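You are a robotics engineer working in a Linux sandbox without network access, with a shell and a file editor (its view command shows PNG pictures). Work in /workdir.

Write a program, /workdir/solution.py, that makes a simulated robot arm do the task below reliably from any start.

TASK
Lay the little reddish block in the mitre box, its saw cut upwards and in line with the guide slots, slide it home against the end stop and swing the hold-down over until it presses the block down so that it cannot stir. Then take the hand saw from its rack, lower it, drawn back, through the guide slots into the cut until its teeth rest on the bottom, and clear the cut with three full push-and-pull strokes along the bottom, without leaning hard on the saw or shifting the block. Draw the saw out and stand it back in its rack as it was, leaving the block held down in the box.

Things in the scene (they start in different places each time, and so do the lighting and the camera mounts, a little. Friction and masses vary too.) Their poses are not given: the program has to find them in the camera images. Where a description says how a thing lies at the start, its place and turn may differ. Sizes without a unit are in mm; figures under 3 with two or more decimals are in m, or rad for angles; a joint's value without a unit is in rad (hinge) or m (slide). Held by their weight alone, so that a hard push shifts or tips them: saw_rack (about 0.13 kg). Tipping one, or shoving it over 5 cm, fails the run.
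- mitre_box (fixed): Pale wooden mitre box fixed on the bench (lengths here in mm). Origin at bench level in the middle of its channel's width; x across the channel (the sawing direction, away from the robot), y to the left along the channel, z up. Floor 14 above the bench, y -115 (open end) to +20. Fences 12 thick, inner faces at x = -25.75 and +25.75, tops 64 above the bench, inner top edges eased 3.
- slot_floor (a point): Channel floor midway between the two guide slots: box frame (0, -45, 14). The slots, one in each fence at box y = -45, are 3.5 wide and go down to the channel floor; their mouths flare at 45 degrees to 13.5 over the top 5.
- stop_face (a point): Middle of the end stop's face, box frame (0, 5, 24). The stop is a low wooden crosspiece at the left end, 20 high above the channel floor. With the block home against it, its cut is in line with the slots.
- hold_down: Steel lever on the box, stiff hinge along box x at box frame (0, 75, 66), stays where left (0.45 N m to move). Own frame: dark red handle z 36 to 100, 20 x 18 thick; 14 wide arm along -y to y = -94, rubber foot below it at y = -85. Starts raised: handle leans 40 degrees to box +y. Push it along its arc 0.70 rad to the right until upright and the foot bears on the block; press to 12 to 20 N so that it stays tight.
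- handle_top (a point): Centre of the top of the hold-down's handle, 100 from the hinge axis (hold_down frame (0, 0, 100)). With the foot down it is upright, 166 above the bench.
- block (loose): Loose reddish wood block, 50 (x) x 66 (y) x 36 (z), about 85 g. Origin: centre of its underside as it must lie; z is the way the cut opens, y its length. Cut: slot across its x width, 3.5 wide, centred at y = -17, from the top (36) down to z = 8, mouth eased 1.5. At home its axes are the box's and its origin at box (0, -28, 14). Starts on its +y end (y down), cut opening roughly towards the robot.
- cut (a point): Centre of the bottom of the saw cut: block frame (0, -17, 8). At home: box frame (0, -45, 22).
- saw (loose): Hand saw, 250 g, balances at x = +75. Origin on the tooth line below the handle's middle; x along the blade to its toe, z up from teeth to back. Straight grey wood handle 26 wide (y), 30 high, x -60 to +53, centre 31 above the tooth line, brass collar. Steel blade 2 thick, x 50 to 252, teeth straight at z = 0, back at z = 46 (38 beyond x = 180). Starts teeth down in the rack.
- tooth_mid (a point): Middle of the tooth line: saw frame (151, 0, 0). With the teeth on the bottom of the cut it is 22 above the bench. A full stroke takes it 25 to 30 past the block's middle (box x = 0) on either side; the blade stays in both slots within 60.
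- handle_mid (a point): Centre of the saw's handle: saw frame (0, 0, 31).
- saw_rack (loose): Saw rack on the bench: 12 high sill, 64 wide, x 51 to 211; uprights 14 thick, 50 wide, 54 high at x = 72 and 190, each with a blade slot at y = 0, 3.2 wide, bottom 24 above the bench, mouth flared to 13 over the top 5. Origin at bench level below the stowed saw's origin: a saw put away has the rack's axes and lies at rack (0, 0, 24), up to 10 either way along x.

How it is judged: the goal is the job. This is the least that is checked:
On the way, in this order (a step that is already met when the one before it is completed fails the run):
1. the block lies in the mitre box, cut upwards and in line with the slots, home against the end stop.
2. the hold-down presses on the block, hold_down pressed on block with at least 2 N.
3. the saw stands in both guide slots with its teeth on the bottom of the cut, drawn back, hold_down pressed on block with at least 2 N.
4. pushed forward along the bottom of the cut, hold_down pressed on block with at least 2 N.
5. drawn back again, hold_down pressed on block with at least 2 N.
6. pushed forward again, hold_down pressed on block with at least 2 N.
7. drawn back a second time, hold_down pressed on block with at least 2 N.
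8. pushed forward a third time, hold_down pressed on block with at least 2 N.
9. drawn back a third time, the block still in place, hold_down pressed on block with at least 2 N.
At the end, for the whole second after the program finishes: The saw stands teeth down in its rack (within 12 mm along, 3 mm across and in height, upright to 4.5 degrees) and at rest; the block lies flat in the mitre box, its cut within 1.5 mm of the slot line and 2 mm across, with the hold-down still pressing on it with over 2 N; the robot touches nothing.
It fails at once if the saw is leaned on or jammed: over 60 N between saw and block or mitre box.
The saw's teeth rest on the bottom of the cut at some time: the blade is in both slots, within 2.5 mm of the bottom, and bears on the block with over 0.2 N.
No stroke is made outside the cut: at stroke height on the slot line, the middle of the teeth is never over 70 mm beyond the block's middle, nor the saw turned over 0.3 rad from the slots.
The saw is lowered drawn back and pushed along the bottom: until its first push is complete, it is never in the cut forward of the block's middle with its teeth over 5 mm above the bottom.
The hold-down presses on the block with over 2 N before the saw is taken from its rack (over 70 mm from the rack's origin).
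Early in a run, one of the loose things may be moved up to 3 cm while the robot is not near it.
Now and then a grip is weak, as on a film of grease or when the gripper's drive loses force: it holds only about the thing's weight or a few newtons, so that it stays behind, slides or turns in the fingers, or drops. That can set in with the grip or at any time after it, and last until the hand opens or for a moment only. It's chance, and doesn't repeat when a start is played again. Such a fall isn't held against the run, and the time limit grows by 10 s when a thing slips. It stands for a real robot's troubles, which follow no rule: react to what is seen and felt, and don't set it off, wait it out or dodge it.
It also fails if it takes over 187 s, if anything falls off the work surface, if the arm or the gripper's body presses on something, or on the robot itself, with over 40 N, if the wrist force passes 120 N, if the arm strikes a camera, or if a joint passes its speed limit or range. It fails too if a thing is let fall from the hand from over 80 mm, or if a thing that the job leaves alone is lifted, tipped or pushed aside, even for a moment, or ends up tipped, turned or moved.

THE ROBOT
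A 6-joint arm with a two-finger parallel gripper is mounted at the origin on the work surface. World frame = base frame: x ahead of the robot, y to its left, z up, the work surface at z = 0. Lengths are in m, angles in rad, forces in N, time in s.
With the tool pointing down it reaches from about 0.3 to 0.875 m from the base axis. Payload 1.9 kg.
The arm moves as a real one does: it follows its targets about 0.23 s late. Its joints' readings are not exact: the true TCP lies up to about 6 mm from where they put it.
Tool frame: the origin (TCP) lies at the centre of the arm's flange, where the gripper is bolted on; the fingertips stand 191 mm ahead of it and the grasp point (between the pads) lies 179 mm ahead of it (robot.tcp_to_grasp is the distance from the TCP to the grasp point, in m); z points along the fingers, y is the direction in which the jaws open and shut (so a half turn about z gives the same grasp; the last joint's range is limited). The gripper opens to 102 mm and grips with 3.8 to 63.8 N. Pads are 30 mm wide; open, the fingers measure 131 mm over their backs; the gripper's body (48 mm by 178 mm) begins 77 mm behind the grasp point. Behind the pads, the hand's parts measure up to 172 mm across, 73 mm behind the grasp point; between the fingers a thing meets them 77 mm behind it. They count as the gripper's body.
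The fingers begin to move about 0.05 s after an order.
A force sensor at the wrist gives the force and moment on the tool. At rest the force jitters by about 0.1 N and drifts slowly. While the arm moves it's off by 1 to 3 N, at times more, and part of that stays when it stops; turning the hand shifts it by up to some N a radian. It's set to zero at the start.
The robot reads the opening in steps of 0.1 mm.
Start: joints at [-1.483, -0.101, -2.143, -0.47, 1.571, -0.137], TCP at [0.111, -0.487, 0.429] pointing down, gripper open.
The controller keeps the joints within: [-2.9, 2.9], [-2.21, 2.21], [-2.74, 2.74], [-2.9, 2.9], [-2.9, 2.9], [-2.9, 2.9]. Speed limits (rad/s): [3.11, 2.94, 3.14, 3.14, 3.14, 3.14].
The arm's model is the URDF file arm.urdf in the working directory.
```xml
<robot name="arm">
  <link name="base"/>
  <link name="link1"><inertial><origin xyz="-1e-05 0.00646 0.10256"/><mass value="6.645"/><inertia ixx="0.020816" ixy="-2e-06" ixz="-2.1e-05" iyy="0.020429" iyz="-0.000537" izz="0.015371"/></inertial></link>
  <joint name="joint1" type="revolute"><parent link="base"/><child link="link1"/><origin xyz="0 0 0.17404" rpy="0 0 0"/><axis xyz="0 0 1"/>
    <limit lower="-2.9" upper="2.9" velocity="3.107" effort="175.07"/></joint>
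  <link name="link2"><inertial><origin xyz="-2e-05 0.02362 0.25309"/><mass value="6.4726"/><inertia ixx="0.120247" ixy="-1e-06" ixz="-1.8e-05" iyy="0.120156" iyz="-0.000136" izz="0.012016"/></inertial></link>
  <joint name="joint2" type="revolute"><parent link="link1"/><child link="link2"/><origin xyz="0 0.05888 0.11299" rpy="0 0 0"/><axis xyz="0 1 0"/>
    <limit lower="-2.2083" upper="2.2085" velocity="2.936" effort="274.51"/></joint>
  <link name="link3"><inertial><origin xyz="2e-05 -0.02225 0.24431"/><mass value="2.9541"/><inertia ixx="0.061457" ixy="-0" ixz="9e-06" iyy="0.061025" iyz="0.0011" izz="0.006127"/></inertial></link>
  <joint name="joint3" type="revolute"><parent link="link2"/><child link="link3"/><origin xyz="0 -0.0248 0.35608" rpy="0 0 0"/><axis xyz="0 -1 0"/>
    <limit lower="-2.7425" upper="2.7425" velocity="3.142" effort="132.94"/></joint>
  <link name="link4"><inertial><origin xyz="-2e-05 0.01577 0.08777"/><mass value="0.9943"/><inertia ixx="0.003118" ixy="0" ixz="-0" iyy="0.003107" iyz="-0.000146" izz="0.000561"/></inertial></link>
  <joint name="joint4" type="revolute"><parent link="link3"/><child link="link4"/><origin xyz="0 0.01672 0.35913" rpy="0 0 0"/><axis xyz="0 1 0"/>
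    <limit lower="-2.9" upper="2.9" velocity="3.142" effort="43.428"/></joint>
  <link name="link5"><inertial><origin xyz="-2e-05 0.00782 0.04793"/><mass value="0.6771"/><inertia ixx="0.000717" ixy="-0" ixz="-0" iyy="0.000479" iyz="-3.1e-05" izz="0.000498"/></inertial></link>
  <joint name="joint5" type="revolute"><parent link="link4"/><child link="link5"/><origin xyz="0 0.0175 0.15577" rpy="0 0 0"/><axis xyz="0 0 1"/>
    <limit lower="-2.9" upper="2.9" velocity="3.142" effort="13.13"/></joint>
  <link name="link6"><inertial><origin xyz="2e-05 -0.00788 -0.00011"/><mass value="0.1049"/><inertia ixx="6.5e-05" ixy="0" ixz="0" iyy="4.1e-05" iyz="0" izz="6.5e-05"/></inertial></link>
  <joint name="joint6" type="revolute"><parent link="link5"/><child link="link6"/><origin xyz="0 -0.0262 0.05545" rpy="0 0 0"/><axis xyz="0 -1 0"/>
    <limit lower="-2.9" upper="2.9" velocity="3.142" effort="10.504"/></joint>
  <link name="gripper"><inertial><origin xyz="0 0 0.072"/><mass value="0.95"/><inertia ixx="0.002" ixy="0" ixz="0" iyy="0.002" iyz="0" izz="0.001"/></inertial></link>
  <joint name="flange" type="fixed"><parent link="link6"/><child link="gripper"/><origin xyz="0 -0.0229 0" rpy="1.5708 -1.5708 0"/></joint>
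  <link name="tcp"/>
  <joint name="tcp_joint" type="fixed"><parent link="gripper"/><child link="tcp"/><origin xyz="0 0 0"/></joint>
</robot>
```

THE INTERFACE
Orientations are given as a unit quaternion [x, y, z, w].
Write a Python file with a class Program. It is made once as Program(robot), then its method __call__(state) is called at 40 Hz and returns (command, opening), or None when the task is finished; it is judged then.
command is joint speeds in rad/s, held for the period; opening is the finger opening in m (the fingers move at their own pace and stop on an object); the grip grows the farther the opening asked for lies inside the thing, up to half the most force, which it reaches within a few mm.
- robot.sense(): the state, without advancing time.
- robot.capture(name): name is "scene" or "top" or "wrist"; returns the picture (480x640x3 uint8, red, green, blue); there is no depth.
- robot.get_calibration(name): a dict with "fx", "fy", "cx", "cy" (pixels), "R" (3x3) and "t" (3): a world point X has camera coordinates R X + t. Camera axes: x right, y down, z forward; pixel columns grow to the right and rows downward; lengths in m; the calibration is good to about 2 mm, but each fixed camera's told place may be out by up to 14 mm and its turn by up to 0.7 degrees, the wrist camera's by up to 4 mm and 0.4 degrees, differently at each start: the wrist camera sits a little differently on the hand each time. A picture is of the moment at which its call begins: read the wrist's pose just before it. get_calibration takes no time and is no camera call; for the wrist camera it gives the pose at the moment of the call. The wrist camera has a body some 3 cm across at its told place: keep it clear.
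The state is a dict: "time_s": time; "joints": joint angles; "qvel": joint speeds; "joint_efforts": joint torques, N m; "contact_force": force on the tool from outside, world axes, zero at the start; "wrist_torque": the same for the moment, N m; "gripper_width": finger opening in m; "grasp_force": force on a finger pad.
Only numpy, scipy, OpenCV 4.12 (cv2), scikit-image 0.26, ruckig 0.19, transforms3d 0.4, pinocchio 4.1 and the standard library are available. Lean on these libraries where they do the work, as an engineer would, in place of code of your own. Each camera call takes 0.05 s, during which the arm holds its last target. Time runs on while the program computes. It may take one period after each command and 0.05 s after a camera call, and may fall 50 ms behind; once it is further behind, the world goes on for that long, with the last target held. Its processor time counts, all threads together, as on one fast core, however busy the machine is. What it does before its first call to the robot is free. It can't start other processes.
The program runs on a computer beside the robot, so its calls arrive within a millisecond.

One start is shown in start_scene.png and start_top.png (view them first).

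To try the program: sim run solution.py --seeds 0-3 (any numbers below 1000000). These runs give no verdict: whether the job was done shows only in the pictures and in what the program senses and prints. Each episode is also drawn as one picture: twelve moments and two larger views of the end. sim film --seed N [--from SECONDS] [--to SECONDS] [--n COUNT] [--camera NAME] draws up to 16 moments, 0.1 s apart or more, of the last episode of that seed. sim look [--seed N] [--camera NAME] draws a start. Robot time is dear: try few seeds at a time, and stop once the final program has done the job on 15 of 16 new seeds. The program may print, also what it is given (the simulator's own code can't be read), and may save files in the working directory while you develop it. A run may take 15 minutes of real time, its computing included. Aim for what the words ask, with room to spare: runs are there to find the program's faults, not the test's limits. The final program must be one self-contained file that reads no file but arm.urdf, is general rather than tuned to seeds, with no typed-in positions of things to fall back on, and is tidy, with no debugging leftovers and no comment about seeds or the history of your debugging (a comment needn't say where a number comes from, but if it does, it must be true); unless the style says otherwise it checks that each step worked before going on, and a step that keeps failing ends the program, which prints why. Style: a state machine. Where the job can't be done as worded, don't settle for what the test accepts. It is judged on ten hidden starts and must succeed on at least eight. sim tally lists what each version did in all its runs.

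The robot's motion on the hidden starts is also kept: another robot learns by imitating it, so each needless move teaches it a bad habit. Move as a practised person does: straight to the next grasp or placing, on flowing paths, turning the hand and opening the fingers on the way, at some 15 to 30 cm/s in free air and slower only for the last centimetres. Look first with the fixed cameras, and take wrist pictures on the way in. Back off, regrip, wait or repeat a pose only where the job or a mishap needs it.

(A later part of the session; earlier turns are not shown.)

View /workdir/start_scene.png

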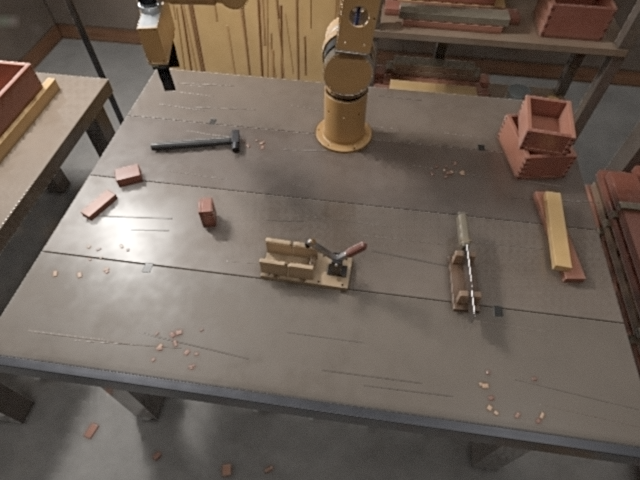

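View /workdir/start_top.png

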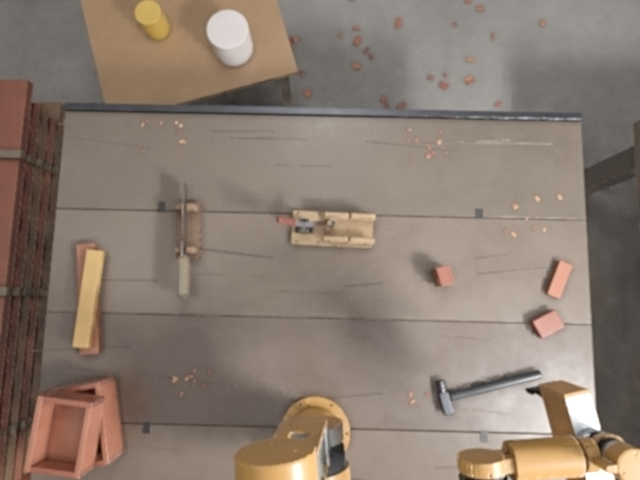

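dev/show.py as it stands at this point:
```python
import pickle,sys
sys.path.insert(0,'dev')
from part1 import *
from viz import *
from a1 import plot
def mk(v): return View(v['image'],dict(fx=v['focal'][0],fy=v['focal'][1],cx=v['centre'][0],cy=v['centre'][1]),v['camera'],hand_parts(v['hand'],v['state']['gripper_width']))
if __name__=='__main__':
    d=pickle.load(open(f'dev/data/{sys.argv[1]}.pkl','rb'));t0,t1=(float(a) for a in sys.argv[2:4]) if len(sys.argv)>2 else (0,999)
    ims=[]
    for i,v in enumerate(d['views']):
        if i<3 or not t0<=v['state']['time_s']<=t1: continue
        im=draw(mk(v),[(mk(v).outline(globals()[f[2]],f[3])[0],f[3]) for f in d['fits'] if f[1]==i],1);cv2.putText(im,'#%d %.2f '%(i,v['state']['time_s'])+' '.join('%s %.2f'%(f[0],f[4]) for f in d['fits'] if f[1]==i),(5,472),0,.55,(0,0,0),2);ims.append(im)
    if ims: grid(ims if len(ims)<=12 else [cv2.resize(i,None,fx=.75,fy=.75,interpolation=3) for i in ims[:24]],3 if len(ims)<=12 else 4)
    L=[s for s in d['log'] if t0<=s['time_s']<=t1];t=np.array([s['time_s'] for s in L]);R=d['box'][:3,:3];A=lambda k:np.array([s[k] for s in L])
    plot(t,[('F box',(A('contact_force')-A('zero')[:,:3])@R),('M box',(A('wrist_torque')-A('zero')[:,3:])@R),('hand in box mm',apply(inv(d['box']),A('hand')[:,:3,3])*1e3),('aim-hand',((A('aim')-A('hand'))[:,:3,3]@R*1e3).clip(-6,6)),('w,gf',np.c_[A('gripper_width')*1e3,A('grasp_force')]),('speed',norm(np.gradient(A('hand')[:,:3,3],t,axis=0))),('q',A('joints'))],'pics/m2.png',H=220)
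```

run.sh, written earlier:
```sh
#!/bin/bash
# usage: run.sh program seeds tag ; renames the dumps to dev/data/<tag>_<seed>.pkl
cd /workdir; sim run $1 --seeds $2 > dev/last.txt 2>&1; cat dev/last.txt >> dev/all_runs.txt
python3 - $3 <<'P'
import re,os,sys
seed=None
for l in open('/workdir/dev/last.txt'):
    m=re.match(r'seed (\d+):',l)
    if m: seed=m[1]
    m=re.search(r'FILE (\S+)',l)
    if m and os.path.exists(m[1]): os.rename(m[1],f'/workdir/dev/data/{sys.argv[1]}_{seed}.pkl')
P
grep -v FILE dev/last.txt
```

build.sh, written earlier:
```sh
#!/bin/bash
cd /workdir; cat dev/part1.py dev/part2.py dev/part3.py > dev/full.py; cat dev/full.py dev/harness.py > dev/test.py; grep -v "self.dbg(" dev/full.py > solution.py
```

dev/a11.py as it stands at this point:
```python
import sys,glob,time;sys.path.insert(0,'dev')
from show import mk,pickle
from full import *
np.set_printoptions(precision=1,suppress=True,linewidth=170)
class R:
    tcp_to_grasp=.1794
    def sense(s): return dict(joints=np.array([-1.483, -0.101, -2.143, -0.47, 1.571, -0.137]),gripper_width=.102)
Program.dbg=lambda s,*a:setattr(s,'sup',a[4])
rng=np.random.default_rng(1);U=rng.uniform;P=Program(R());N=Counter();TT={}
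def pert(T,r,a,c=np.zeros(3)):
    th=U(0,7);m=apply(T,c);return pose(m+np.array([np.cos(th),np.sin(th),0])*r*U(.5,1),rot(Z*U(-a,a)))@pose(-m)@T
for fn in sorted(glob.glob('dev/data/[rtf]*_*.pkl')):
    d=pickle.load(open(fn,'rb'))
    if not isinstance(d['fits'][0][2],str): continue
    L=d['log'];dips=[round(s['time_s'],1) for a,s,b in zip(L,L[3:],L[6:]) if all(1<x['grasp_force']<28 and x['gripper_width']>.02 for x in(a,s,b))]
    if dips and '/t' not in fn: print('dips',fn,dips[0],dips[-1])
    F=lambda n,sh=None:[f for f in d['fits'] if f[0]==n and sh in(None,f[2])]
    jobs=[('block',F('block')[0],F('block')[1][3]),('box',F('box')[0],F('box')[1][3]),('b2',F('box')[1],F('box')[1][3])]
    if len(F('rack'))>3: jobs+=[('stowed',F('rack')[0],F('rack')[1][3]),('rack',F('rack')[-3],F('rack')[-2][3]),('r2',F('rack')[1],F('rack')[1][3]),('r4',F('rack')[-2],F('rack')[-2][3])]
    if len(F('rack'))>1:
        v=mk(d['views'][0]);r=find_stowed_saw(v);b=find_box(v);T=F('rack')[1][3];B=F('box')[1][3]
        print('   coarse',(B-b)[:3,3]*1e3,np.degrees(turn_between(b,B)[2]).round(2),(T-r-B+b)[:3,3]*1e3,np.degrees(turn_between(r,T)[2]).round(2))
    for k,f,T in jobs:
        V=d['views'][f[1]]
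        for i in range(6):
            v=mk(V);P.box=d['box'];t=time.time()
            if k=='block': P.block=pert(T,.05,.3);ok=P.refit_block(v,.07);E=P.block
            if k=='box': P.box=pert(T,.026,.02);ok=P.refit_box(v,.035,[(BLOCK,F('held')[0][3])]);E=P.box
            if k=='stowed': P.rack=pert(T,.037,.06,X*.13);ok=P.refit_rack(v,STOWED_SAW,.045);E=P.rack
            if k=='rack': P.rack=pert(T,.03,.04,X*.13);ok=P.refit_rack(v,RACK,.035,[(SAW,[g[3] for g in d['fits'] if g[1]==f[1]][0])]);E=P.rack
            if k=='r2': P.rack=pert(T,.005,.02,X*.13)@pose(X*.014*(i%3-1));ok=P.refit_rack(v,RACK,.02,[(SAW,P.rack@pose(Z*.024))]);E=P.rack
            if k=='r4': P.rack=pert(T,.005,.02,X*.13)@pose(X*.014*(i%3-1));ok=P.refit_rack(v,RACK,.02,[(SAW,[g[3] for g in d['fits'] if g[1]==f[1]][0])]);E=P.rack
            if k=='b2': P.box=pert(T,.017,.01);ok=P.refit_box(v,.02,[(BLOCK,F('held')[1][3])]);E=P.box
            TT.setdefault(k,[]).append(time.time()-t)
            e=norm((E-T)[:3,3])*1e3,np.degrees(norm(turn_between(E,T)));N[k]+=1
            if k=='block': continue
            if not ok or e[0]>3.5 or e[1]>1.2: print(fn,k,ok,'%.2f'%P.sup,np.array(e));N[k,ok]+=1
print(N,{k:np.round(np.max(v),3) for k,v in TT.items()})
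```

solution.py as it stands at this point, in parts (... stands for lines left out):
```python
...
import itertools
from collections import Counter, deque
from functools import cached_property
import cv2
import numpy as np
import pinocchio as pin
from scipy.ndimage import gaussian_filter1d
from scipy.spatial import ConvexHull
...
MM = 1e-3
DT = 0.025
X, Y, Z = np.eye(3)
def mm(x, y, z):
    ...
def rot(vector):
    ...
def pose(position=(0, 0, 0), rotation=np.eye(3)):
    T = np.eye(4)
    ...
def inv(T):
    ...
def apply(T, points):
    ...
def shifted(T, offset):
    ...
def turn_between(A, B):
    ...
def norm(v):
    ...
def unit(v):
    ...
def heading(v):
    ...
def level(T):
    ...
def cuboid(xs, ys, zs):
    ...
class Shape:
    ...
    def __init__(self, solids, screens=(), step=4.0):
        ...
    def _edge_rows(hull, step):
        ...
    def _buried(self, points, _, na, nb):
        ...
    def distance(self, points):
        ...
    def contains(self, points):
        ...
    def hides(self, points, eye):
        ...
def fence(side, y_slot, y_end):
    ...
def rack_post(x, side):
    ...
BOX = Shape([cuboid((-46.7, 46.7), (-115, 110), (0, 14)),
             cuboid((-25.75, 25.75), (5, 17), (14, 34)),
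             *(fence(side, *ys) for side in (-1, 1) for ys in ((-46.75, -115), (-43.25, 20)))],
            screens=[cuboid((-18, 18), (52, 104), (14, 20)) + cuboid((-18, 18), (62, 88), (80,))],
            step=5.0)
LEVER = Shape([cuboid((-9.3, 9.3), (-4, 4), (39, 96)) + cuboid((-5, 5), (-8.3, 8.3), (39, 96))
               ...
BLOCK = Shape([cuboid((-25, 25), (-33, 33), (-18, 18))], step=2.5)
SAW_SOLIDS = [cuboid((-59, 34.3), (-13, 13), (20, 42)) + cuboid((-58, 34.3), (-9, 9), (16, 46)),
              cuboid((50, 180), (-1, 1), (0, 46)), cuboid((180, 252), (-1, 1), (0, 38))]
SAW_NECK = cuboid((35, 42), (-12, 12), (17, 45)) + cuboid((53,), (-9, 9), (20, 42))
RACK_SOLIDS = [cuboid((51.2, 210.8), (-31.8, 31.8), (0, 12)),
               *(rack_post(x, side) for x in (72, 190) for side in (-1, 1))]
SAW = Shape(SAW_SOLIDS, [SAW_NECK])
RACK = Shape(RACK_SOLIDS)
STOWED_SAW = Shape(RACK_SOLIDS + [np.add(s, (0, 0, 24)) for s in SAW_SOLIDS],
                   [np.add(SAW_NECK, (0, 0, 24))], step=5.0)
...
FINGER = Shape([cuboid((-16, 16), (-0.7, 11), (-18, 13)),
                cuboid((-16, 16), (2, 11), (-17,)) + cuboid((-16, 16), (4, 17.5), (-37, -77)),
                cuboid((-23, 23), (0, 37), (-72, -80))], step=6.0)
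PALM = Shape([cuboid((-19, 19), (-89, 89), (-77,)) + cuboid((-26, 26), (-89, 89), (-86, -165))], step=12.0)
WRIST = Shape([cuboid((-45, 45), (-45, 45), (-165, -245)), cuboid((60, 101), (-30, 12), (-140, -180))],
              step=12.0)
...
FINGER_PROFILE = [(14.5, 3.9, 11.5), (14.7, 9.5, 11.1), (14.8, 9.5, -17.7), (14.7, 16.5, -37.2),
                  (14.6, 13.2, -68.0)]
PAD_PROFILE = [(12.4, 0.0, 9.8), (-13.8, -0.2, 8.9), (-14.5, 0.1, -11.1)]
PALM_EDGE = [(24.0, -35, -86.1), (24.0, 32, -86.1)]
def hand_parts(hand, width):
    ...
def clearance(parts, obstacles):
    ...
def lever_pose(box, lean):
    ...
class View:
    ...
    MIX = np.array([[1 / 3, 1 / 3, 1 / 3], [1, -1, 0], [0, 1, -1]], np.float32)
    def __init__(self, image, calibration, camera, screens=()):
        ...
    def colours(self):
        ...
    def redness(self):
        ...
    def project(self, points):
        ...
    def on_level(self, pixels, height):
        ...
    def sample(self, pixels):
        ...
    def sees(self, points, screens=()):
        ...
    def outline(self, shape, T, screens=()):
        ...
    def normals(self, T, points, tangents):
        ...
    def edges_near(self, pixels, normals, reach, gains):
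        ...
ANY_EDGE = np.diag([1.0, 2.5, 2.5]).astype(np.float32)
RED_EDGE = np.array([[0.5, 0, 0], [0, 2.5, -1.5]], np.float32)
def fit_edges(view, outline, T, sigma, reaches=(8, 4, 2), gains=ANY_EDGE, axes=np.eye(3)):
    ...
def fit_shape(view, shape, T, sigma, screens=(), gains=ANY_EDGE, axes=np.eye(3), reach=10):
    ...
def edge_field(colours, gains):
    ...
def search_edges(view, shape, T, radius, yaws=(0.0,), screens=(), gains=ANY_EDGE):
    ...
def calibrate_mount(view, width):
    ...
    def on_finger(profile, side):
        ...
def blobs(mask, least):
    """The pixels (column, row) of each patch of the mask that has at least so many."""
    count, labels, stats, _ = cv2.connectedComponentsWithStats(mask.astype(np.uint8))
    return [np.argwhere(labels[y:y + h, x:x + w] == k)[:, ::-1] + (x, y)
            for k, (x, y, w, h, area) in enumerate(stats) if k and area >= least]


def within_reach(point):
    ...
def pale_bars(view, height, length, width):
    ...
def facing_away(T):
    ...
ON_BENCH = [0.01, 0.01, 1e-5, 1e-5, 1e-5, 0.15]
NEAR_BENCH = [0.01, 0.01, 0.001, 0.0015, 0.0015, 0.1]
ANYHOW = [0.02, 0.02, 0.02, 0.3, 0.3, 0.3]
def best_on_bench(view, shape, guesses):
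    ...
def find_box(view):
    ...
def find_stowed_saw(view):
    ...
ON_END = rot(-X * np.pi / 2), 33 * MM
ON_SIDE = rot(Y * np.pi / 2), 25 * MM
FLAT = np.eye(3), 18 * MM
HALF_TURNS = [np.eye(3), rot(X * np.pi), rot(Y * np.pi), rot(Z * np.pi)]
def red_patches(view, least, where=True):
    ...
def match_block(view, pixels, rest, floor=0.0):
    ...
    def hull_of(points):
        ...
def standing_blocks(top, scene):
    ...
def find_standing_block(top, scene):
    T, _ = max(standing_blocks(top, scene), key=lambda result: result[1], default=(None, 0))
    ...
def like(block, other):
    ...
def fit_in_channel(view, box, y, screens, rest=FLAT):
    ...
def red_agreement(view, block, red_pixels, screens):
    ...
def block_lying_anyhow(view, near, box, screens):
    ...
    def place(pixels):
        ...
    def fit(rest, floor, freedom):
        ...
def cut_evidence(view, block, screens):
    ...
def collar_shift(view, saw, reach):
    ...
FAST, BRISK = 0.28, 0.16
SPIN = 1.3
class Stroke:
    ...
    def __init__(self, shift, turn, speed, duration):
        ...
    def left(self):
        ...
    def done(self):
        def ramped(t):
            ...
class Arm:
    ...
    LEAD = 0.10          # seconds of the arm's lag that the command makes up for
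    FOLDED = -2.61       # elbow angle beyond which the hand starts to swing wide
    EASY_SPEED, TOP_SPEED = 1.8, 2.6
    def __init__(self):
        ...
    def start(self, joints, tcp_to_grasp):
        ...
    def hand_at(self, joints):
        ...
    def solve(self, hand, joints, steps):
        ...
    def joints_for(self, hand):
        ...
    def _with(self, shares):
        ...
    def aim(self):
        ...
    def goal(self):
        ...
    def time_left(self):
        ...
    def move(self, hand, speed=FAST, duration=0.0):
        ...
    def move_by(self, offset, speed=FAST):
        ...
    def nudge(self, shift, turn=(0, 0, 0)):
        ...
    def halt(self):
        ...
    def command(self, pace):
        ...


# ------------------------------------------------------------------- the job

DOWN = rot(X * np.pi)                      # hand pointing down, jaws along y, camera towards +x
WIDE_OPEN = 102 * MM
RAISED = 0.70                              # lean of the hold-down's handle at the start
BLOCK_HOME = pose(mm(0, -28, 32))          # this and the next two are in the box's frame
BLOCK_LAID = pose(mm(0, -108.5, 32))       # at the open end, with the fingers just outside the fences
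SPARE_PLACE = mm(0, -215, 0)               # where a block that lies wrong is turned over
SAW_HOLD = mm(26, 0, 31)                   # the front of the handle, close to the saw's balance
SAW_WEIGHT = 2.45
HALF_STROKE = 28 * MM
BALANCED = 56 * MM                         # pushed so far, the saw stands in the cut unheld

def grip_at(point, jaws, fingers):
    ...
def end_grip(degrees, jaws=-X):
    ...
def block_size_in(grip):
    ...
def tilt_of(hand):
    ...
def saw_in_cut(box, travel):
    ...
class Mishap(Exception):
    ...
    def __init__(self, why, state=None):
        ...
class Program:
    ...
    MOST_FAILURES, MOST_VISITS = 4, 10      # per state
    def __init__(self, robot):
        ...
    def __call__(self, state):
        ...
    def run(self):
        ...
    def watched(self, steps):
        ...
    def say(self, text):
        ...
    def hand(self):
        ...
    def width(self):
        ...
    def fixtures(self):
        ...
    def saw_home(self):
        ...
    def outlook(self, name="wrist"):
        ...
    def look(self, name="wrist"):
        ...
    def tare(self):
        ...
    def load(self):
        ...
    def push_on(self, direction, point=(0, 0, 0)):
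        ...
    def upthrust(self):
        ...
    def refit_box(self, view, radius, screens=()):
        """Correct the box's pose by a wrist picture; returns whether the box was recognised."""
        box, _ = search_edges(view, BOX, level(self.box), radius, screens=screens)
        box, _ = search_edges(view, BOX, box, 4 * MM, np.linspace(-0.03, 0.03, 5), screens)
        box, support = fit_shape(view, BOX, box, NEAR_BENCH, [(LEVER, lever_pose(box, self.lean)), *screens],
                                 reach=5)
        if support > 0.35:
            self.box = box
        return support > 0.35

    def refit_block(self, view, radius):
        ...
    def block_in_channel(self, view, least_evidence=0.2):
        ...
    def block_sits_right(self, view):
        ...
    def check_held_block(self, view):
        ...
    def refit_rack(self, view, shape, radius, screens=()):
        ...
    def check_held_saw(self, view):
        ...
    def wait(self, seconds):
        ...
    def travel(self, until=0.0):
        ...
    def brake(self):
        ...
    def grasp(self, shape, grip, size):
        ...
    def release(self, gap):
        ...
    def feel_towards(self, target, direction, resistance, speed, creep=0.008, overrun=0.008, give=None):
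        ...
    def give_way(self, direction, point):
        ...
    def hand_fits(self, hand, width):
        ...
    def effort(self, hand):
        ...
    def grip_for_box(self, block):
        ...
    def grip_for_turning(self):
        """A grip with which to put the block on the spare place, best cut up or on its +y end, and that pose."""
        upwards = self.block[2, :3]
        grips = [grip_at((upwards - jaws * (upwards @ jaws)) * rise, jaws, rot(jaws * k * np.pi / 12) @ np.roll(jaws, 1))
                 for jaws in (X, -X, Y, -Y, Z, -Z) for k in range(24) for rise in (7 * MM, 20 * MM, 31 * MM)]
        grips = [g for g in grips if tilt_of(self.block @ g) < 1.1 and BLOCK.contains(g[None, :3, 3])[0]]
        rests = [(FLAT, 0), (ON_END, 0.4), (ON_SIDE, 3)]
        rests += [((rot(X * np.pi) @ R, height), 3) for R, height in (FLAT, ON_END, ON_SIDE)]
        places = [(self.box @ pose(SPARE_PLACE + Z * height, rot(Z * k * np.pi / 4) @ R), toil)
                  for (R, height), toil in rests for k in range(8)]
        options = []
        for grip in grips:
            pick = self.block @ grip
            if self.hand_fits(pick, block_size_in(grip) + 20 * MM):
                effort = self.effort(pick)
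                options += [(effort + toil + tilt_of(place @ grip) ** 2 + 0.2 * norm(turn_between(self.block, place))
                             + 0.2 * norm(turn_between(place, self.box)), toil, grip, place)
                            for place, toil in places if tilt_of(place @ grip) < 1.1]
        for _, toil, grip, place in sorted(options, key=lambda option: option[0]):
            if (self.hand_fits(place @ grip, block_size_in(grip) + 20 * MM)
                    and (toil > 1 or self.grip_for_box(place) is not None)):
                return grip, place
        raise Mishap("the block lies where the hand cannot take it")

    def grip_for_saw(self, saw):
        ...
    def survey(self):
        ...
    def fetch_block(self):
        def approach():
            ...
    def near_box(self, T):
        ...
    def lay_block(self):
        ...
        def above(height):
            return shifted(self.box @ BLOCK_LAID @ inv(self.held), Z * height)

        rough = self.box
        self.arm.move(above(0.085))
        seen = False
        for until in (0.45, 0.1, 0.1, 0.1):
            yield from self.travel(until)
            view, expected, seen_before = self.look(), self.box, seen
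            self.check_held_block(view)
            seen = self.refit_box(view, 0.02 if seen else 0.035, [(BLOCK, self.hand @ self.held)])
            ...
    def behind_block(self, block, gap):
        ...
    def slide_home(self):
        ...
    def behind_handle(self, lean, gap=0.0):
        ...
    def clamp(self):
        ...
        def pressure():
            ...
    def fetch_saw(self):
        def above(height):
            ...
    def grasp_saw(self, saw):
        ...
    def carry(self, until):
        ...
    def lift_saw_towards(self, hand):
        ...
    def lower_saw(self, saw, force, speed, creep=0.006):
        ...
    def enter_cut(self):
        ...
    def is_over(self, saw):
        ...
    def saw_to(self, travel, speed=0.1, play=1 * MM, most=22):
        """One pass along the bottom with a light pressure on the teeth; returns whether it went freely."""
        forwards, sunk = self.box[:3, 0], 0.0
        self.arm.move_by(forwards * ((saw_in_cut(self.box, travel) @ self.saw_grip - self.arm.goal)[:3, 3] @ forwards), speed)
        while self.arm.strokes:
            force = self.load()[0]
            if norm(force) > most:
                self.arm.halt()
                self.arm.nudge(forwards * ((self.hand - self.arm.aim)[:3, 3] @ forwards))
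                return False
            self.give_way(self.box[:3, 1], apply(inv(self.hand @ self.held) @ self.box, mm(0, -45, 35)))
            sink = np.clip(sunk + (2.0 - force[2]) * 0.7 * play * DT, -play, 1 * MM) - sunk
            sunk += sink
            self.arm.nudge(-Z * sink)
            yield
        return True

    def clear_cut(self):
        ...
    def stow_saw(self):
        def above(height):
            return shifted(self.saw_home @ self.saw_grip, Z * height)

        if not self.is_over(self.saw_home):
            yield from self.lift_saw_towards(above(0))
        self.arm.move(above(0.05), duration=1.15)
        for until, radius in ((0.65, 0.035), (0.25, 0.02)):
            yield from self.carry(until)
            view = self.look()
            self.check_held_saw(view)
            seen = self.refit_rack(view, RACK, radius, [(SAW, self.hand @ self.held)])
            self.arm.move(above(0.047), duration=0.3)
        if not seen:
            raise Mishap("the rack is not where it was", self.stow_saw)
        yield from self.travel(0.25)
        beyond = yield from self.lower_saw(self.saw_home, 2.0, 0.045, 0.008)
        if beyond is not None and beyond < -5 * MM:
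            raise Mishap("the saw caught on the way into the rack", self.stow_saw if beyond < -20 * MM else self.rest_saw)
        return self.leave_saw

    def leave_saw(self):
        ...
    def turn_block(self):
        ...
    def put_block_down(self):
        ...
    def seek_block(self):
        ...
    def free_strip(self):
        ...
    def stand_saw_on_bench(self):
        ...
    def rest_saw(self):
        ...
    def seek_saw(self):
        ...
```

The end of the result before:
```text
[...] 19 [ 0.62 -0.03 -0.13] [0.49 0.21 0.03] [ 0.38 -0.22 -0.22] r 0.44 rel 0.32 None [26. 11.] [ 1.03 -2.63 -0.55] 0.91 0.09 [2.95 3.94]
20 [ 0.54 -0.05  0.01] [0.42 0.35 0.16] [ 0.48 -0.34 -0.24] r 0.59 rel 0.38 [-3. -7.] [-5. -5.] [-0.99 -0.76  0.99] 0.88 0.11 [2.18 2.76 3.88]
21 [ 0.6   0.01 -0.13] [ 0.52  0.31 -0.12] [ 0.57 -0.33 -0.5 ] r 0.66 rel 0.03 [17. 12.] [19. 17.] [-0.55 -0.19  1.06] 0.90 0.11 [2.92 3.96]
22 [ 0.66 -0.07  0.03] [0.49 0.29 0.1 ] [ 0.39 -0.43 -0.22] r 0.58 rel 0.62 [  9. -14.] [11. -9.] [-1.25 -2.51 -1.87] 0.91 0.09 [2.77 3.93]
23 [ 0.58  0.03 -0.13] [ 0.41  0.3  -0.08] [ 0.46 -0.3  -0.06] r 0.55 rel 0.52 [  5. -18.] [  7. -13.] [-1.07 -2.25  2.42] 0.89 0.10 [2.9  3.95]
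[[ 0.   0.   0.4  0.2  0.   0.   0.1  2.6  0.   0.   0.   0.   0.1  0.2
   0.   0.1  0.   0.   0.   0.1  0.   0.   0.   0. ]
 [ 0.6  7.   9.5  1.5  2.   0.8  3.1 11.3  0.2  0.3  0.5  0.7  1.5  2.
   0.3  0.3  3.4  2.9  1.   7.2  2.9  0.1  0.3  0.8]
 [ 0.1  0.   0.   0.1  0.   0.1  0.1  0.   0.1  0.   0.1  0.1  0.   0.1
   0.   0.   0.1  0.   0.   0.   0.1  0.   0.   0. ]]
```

```bash
cd /workdir && python3 - <<'E'
s=open('dev/part3.py').read()
s=s.replace('''        box, _ = search_edges(view, BOX, level(self.box), radius, screens=screens)
        box, _ = search_edges(view, BOX, box, 4 * MM, np.linspace(-0.03, 0.03, 5), screens)
''','''        box, _ = search_edges(view, BOX, level(self.box), radius, np.linspace(-1.2, 1.2, 7) * radius, screens)
''')
s=s.replace("0.02 if seen else 0.035","0.02 if seen else 0.04")
s=s.replace('''BLOCK_HOME = pose(mm(0, -28, 32))          # this and the next two are in the box's frame
''','''BLOCK_HOME = pose(mm(0, -28, 32))          # places of the block are in the box's frame
''')
open('dev/part3.py','w').write(s)
s=open('dev/part1.py').read()
s=s.replace("    count, labels, stats, _ =","    _, labels, stats, _ =")
open('dev/part1.py','w').write(s)
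s=open('dev/a11.py').read()
s=s.replace("pert(T,.026,.02);ok=P.refit_box(v,.035","pert(T,.032,.04);ok=P.refit_box(v,.04")
open('dev/a11.py','w').write(s)
E
dev/build.sh; python3 dev/a11.py | grep -v coarse | tail -30; awk 'length>120{print FILENAME": "FNR": "length}' solution.py; python3 -m pyflakes solution.py 2>&1 | head; wc solution.py
```

```text
dev/data/r_18.pkl box True 0.42 [4.1 1.9]
dev/data/r_3.pkl box True 0.49 [3.6 1.8]
dev/data/r_3.pkl box True 0.50 [3.4 1.7]
dev/data/r_3.pkl rack True 0.51 [14.8  0.2]
dev/data/ta_18.pkl box True 0.44 [18.9  1.3]
dev/data/ta_18.pkl box True 0.55 [3.5 0.9]
dev/data/ta_18.pkl box True 0.56 [3.5 0.8]
dev/data/ta_18.pkl box False 0.00 [28.1  0.6]
dev/data/ta_18.pkl box True 0.56 [3.5 0.8]
dev/data/tb_8.pkl box True 0.39 [6.5 3.3]
dev/data/tb_8.pkl box True 0.49 [3.4 1.6]
dev/data/tb_8.pkl rack True 0.41 [13.5  1.4]
dev/data/tf_12.pkl stowed True 0.47 [14.   0.1]
dev/data/tf_12.pkl stowed True 0.47 [14.   0.1]
Counter({'block': 84, 'box': 84, 'b2': 84, 'stowed': 60, 'rack': 60, 'r2': 60, 'r4': 60, ('box', np.True_): 9, ('rack', np.True_): 2, ('stowed', np.True_): 2, ('box', False): 1}) {'block': np.float64(0.029), 'box': np.float64(0.045), 'b2': np.float64(0.024), 'stowed': np.float64(0.044), 'rack': np.float64(0.028), 'r2': np.float64(0.026), 'r4': np.float64(0.022)}
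solution.py: 1021: 121
solution.py: 1300: 126
solution.py: 1341: 122
 1519  9093 73452 solution.py
```

```bash
cd /workdir && python3 - <<'E'
s=open('dev/part3.py').read()
s=s.replace('''        grips = [grip_at((upwards - jaws * (upwards @ jaws)) * rise, jaws, rot(jaws * k * np.pi / 12) @ np.roll(jaws, 1))
''','''        grips = [grip_at((up - jaws * (up @ jaws)) * rise, jaws, rot(jaws * k * np.pi / 12) @ np.roll(jaws, 1))
''').replace("        upwards = self.block[2, :3]","        up = self.block[2, :3]")
s=s.replace('''        self.arm.move_by(forwards * ((saw_in_cut(self.box, travel) @ self.saw_grip - self.arm.goal)[:3, 3] @ forwards), speed)
''','''        end = saw_in_cut(self.box, travel) @ self.saw_grip
        self.arm.move_by(forwards * ((end - self.arm.goal)[:3, 3] @ forwards), speed)
''')
s=s.replace('''            raise Mishap("the saw caught on the way into the rack", self.stow_saw if beyond < -20 * MM else self.rest_saw)
''','''            in_slots = beyond > -20 * MM
            raise Mishap("the saw caught on the way into the rack", self.rest_saw if in_slots else self.stow_saw)
''')
open('dev/part3.py','w').write(s)
E
dev/build.sh; awk 'length>120{print FILENAME": "FNR": "length}' solution.py; dev/run.sh dev/test.py 30-31 r | grep -v "collar.* 0.00 \["; python3 dev/show.py r_30
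```

```text
seed 30: ran (55.28 s, 0.21 s of it while the program computed)
  peaks (forces smoothed over 0.04 s; joint_speed as a share of its limit): {'wrist_N': 19.1, 'joint_speed': 0.38}
  printed:
      0.00 s  survey
           0.17 mount 0.86 [-0.55  -3.456 -2.333]
      0.17 s  fetch_block
           1.55 block      0.66 [ 535.9 -415.3   34.1] [-62.02 -79.54  79.54]
           1.95 block      0.55 [ 534.9 -416.7   33.9] [-61.7  -79.95  79.95]
      3.40 s  lay_block
           5.28 held       0.80 [-0.   2.1  2.5] [-0.94  0.03 -0.  ]
           5.28 box        0.54 [544.  -41.1   1. ] [-0.01  0.02  0.74]
           5.83 held       0.33 [-0.   0.2  1.1] [-0.39  0.   -0.  ]
      5.83 s  the block slipped in the fingers
      6.08 s  put_block_down
           8.47 beyond -11.4
      8.62 s  seek_block
          11.97 box        0.49 [542.5 -43.    1. ] [0.   0.   1.48]
          11.97 found [ 1.26   0.     0.    -0.521] 0.00 [  -0.5 -196.4   17.8] [ 0.    0.   -0.45]
     11.97 s  fetch_block
          12.82 block      0.61 [ 548.  -239.    18.2] [0.   0.   0.42]
          13.28 block      0.83 [ 547.5 -238.9   17.4] [0.01 0.01 0.27]
     14.90 s  lay_block
          15.18 held       0.79 [-0.3  0.7 -0.1] [ 0.6  -0.03  0.02]
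          15.18 box        0.00 [542.5 -43.    1. ] [0.   0.   1.48]
          15.72 held       0.81 [-0.3  0.6 -0. ] [ 0.52 -0.02  0.01]
          15.72 box        0.67 [543.2 -43.6   1.2] [-0.    0.    1.17]
          15.97 held       0.83 [-0.3  0.6 -0. ] [ 0.34 -0.02  0.02]
          15.97 box        0.70 [543.3 -44.    1.3] [-0.    0.    1.14]
          17.88 beyond 1.2
          18.48 chan 1.26  0.70 [   0.  -110.6   32. ] [ 0.   -0.    0.01]
     18.48 s  slide_home
          20.43 beyond 0.8
     20.52 s  clamp
          22.57 box        0.57 [543.  -41.    0.5] [-0.    0.03  2.02]
          22.57 chan 1.48  0.23 [ -0.  -28.7  32. ] [ 0.  0. -0.]
     22.57 s  the cut is not in line with the slots
     22.82 s  seek_block
          24.35 box        0.68 [543.2 -43.8   1.2] [ 0.   -0.02  1.26]
          24.35 found [ 1.26   0.     0.    -0.448] 0.00 [  0.  -27.8  32. ] [ 0.   -0.    0.03]
     27.03 s  slide_home
          27.88 beyond 0.6
     27.98 s  clamp
          30.03 box        0.57 [542.7 -42.   -0.1] [-0.    0.04  1.8 ]
          30.03 chan 1.64  0.41 [  0. -29.  32.] [0.   0.   0.01]
          33.31 beyond 0.8
          33.41 press 18.8 [-5.022 18.08   5.196]
     33.58 s  fetch_saw
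          34.18 rack       0.31 [474.6 213.3  -0.1] [-0.  -0.  -7.3]
     34.18 s  the saw is not where it was seen
     34.43 s  fetch_saw
          35.03 rack       0.70 [475.2 208.3  -0.5] [-0.02  0.01 -7.5 ]
          35.61 rack       0.70 [475.3 207.5  -0.8] [ 0.01  0.01 -7.22]
          35.61 offset -0.0004999999999999831
          36.46 collar -0.0014999999999999805
     36.46 s  enter_cut
          41.93 beyond 1.7
     41.93 s  clear_cut
     48.53 s  stow_saw
          50.96 rack       0.63 [475.8 208.   -0.2] [-0.    0.01 -7.02]
          51.41 rack       0.71 [475.1 207.3  -1. ] [ 0.    0.02 -7.04]
          53.08 beyond -0.2
     53.08 s  leave_saw
          53.93 rack       0.71 [474.9 207.4  -0.4] [-0.    0.01 -7.16]
          53.93 stowed -0.0002499999999999794 0.67 [ 1.  -0.5 24. ] [ 0.    0.   -0.24]
     53.93 s  job done
seed 31: ran (41.58 s)
  peaks (forces smoothed over 0.04 s; joint_speed as a share of its limit): {'wrist_N': 17.54, 'joint_speed': 0.58}
  printed:
      0.00 s  survey
           0.17 mount 0.85 [-3.423  0.929  0.499]
      0.17 s  fetch_block
           1.75 block      0.71 [ 512.1 -288.8   32.7] [-82.16 -43.55  43.54]
           2.20 block      0.62 [ 512.1 -289.    32.7] [-82.16 -43.53  43.52]
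      3.65 s  lay_block
           5.20 held       0.87 [0.  0.  0.3] [-0.15  0.02 -0.  ]
           5.20 box        0.60 [691.7 -12.5   0.6] [-0.02  0.01 -0.59]
           5.75 held       0.89 [-0.   1.1  0.3] [ 0.05 -0.   -0.  ]
           5.75 box        0.72 [691.9 -12.6   0.1] [-0.04 -0.02 -0.64]
           7.55 beyond 0.5
           8.53 chan 0.00  0.92 [   0.  -107.8   32. ] [ 0.    0.   -0.01]
      8.53 s  slide_home
          10.50 beyond 0.7
     10.60 s  clamp
          12.65 box        0.78 [691.9 -13.2  -0.1] [ 0.    0.04 -0.62]
          12.65 chan 1.26  0.83 [  0.  -27.9  32. ] [0.   0.   0.07]
          15.82 beyond -1.7
          15.93 press 18.2 [ 2.809 17.199 -0.968]
     16.07 s  fetch_saw
          16.85 rack       0.77 [528.8 204.8   0.2] [ 0.01 -0.01 -5.85]
          17.43 rack       0.79 [529.  205.    0.1] [-0.01 -0.01 -5.85]
          17.43 offset 0.0057500000000000225
          18.27 collar 2.0816681711721685e-17
     18.27 s  enter_cut
     18.80 s  the saw slipped in the fingers
     19.05 s  rest_saw
     19.07 s  the saw left the fingers
     19.07 s  seek_saw
          19.62 saw?       0.89 [-159.   216.1   23.3] [-1.18 -0.1  -5.33]
          19.62 saw?       0.56 [-148.6  215.5    3.6] [ -1.52 -16.63  -5.3 ]
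          21.00 collar -0.00099999999999998
     21.65 s  rest_saw
          22.62 beyond: nothing met
          23.02 rested False True -0.0002499999999999447
          23.70 collar -0.0004999999999999796
     23.70 s  enter_cut
          28.30 beyond 0.8
     28.30 s  clear_cut
     34.90 s  stow_saw
          37.10 rack       0.81 [529.1 204.4   0.6] [-0.01 -0.01 -5.76]
          37.55 rack       0.84 [528.8 204.5   0.5] [-0.01 -0.01 -5.66]
          39.38 beyond 1.1
     39.38 s  leave_saw
          40.23 rack       0.77 [528.8 204.3  -0.1] [-0.01 -0.01 -5.66]
          40.23 stowed 0.0007500000000000215 0.69 [ 6.4 -0.6 23.8] [ 0.   -0.   -0.13]
     40.23 s  job done
seed 30 drawn, picture: /workdir/pics/film_49_30.png
seed 31 drawn, picture: /workdir/pics/film_49_31.png
2 run
```

```bash
cd /workdir && python3 dev/show.py r_30 4 35
```

View /workdir/pics/m.png

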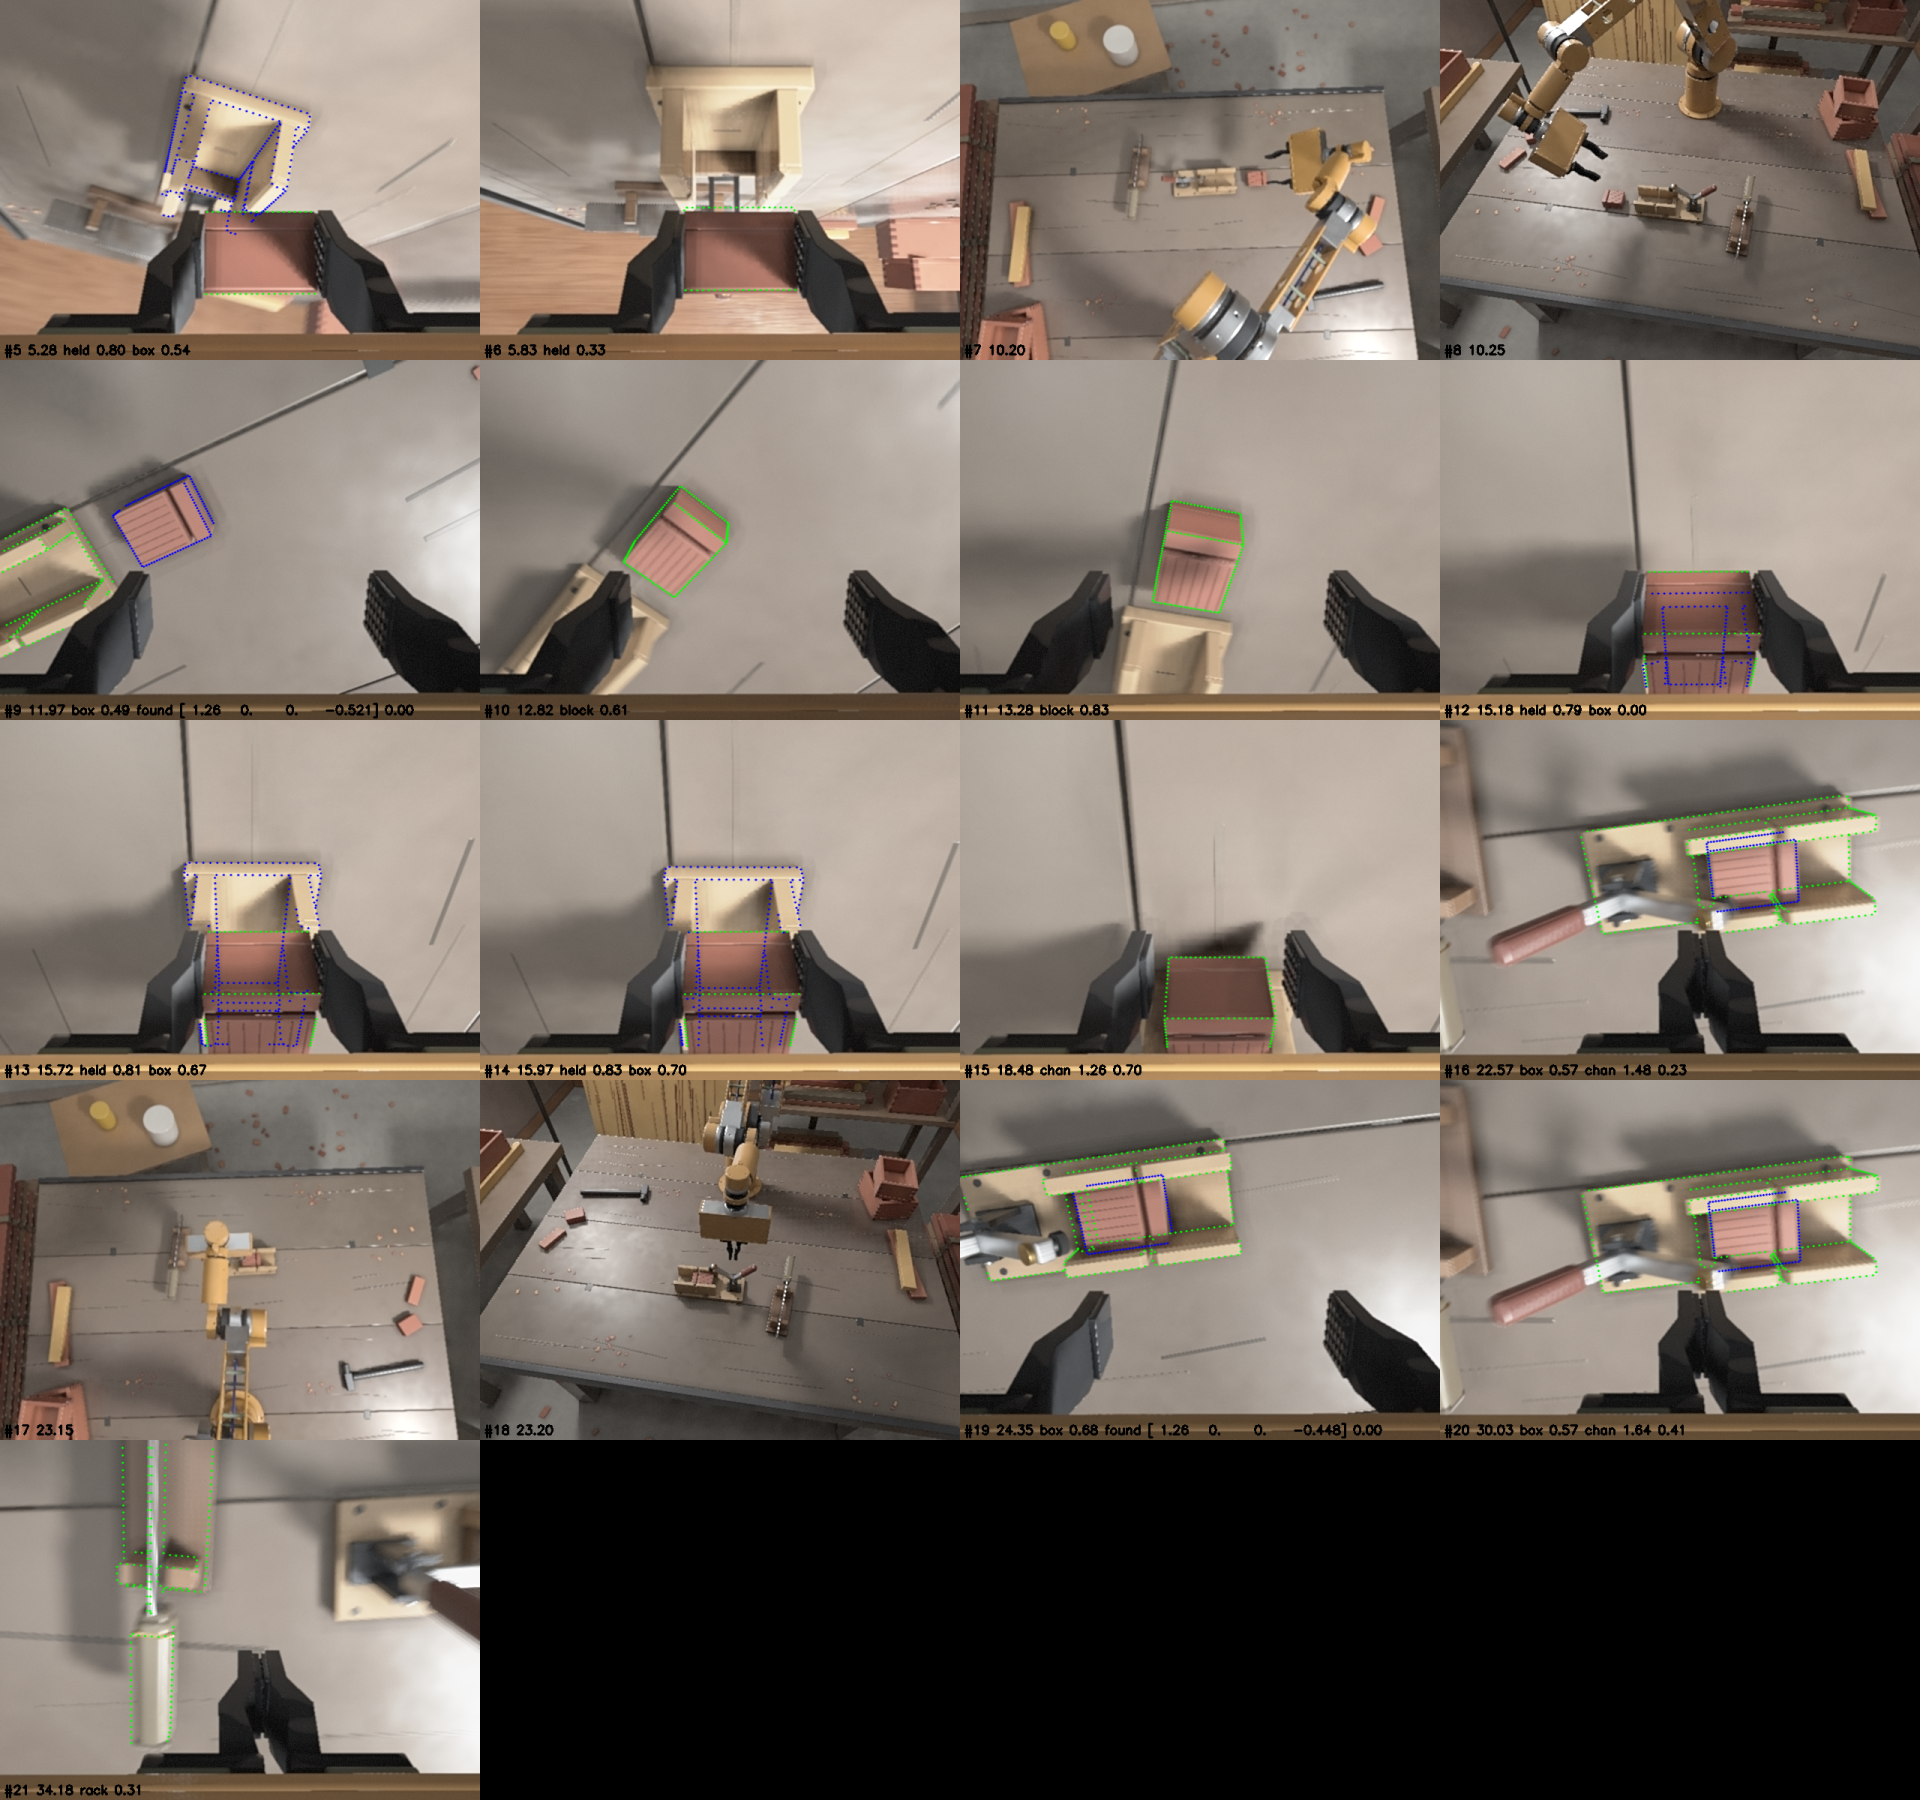

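```bash
cd /workdir && cat > dev/a12.py <<'E'
import sys,glob,time;sys.path.insert(0,'dev')
from show import mk,pickle
from full import *
np.set_printoptions(precision=1,suppress=True,linewidth=200)
A=Arm();A.start(np.zeros(6),.1794)
for fn in sorted(glob.glob('dev/data/[rtf]*_*.pkl')):
    d=pickle.load(open(fn,'rb'))
    if not isinstance(d['fits'][0][2],str): continue
    F=lambda n:[f for f in d['fits'] if f[0]==n]
    def pv(f):
        V=d['views'][f[1]];q,qd=np.array(V['state']['joints']),np.array(V['state']['qvel'])
        p=apply(f[3],{'rack':mm(72,0,35),'box':mm(0,-80,35),'block':mm(0,0,0)}[f[0]])
        return p,(p-apply(A.hand_at(q-qd*.01)@inv(A.hand_at(q)),p))/.01
    out=[]
    prs=[F('block')[:2],F('box')[:2]]+([F('rack')[:2],F('rack')[-3:-1]] if len(F('rack'))>3 else [])
    for a,b in prs:
        (pa,va),(pb,vb)=pv(a),pv(b);dv=va-vb
        out.append('%5.1fms (%.2f %.2f)'%((pa-pb)@dv/(dv@dv)*1e3,norm(va),norm(vb)))
    im=d['views'][2]['image'].astype(np.float32)[20:200,200:440]
    print('%-20s'%fn,*out,'| clamp v %.2f'%norm(pv(F('box')[-1])[1]),'light %.0f noise %.2f'%(im.mean(),np.median(np.abs(im-cv2.blur(im,(3,3))))))
E
python3 dev/a12.py
```

```text
dev/data/r_1.pkl       2.4ms (0.32 0.24)  -5.1ms (0.17 0.09) | clamp v 0.18 light 139 noise 1.00
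dev/data/r_18.pkl    227.9ms (0.27 0.23)   7.0ms (0.12 0.06) | clamp v 0.00 light 137 noise 1.00
dev/data/r_2.pkl       6.6ms (0.30 0.25)   5.3ms (0.07 0.07)   3.3ms (0.19 0.15)   1.9ms (0.16 0.15) | clamp v 0.18 light 144 noise 0.89
dev/data/r_3.pkl       3.0ms (0.32 0.27)   1.4ms (0.19 0.07)   1.4ms (0.24 0.15)  -2.3ms (0.17 0.16) | clamp v 0.23 light 129 noise 1.00
dev/data/r_30.pkl     14.5ms (0.34 0.27)   9.2ms (0.18 0.02)  18.9ms (0.27 0.00)  13.3ms (0.16 0.15) | clamp v 0.23 light 145 noise 1.00
dev/data/r_31.pkl      0.5ms (0.29 0.17)   0.6ms (0.23 0.06)   0.2ms (0.27 0.15)  -1.8ms (0.16 0.15) | clamp v 0.23 light 141 noise 0.89
dev/data/r_4.pkl       3.3ms (0.29 0.26)   1.6ms (0.16 0.07)  -0.2ms (0.24 0.15)  -0.5ms (0.17 0.15) | clamp v 0.23 light 137 noise 0.89
dev/data/r_5.pkl       2.0ms (0.29 0.23)   2.7ms (0.14 0.06)   0.0ms (0.27 0.15)   1.3ms (0.16 0.15) | clamp v 0.23 light 136 noise 1.00
dev/data/r_6.pkl       0.5ms (0.30 0.25)   1.1ms (0.22 0.05)   0.5ms (0.26 0.14)  -1.0ms (0.16 0.16) | clamp v 0.23 light 134 noise 1.00
dev/data/r_7.pkl     -51.3ms (0.27 0.24)   0.8ms (0.25 0.06)  -1.3ms (0.23 0.15)   1.0ms (0.16 0.15) | clamp v 0.23 light 123 noise 1.00
dev/data/ta_18.pkl    31.7ms (0.22 0.17)   5.9ms (0.18 0.07)   5.0ms (0.24 0.15)   5.9ms (0.17 0.15) | clamp v 0.23 light 137 noise 1.00
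dev/data/tb_8.pkl    -52.6ms (0.28 0.27)   4.5ms (0.25 0.06)   1.9ms (0.25 0.15)   3.1ms (0.16 0.15) | clamp v 0.23 light 122 noise 1.00
dev/data/tc_9.pkl      7.6ms (0.34 0.26)   6.3ms (0.11 0.08) | clamp v 0.23 light 134 noise 0.89
dev/data/td_10.pkl     1.0ms (0.34 0.24)   1.7ms (0.10 0.07)  -0.4ms (0.26 0.15)  -0.6ms (0.16 0.15) | clamp v 0.23 light 148 noise 0.89
dev/data/te_11.pkl    11.7ms (0.33 0.29)  12.0ms (0.17 0.08) | clamp v 0.22 light 129 noise 1.00
dev/data/tf_12.pkl     5.4ms (0.33 0.24)   0.8ms (0.20 0.08)  -0.1ms (0.30 0.15)   0.4ms (0.11 0.15) | clamp v 0.23 light 141 noise 1.00
```

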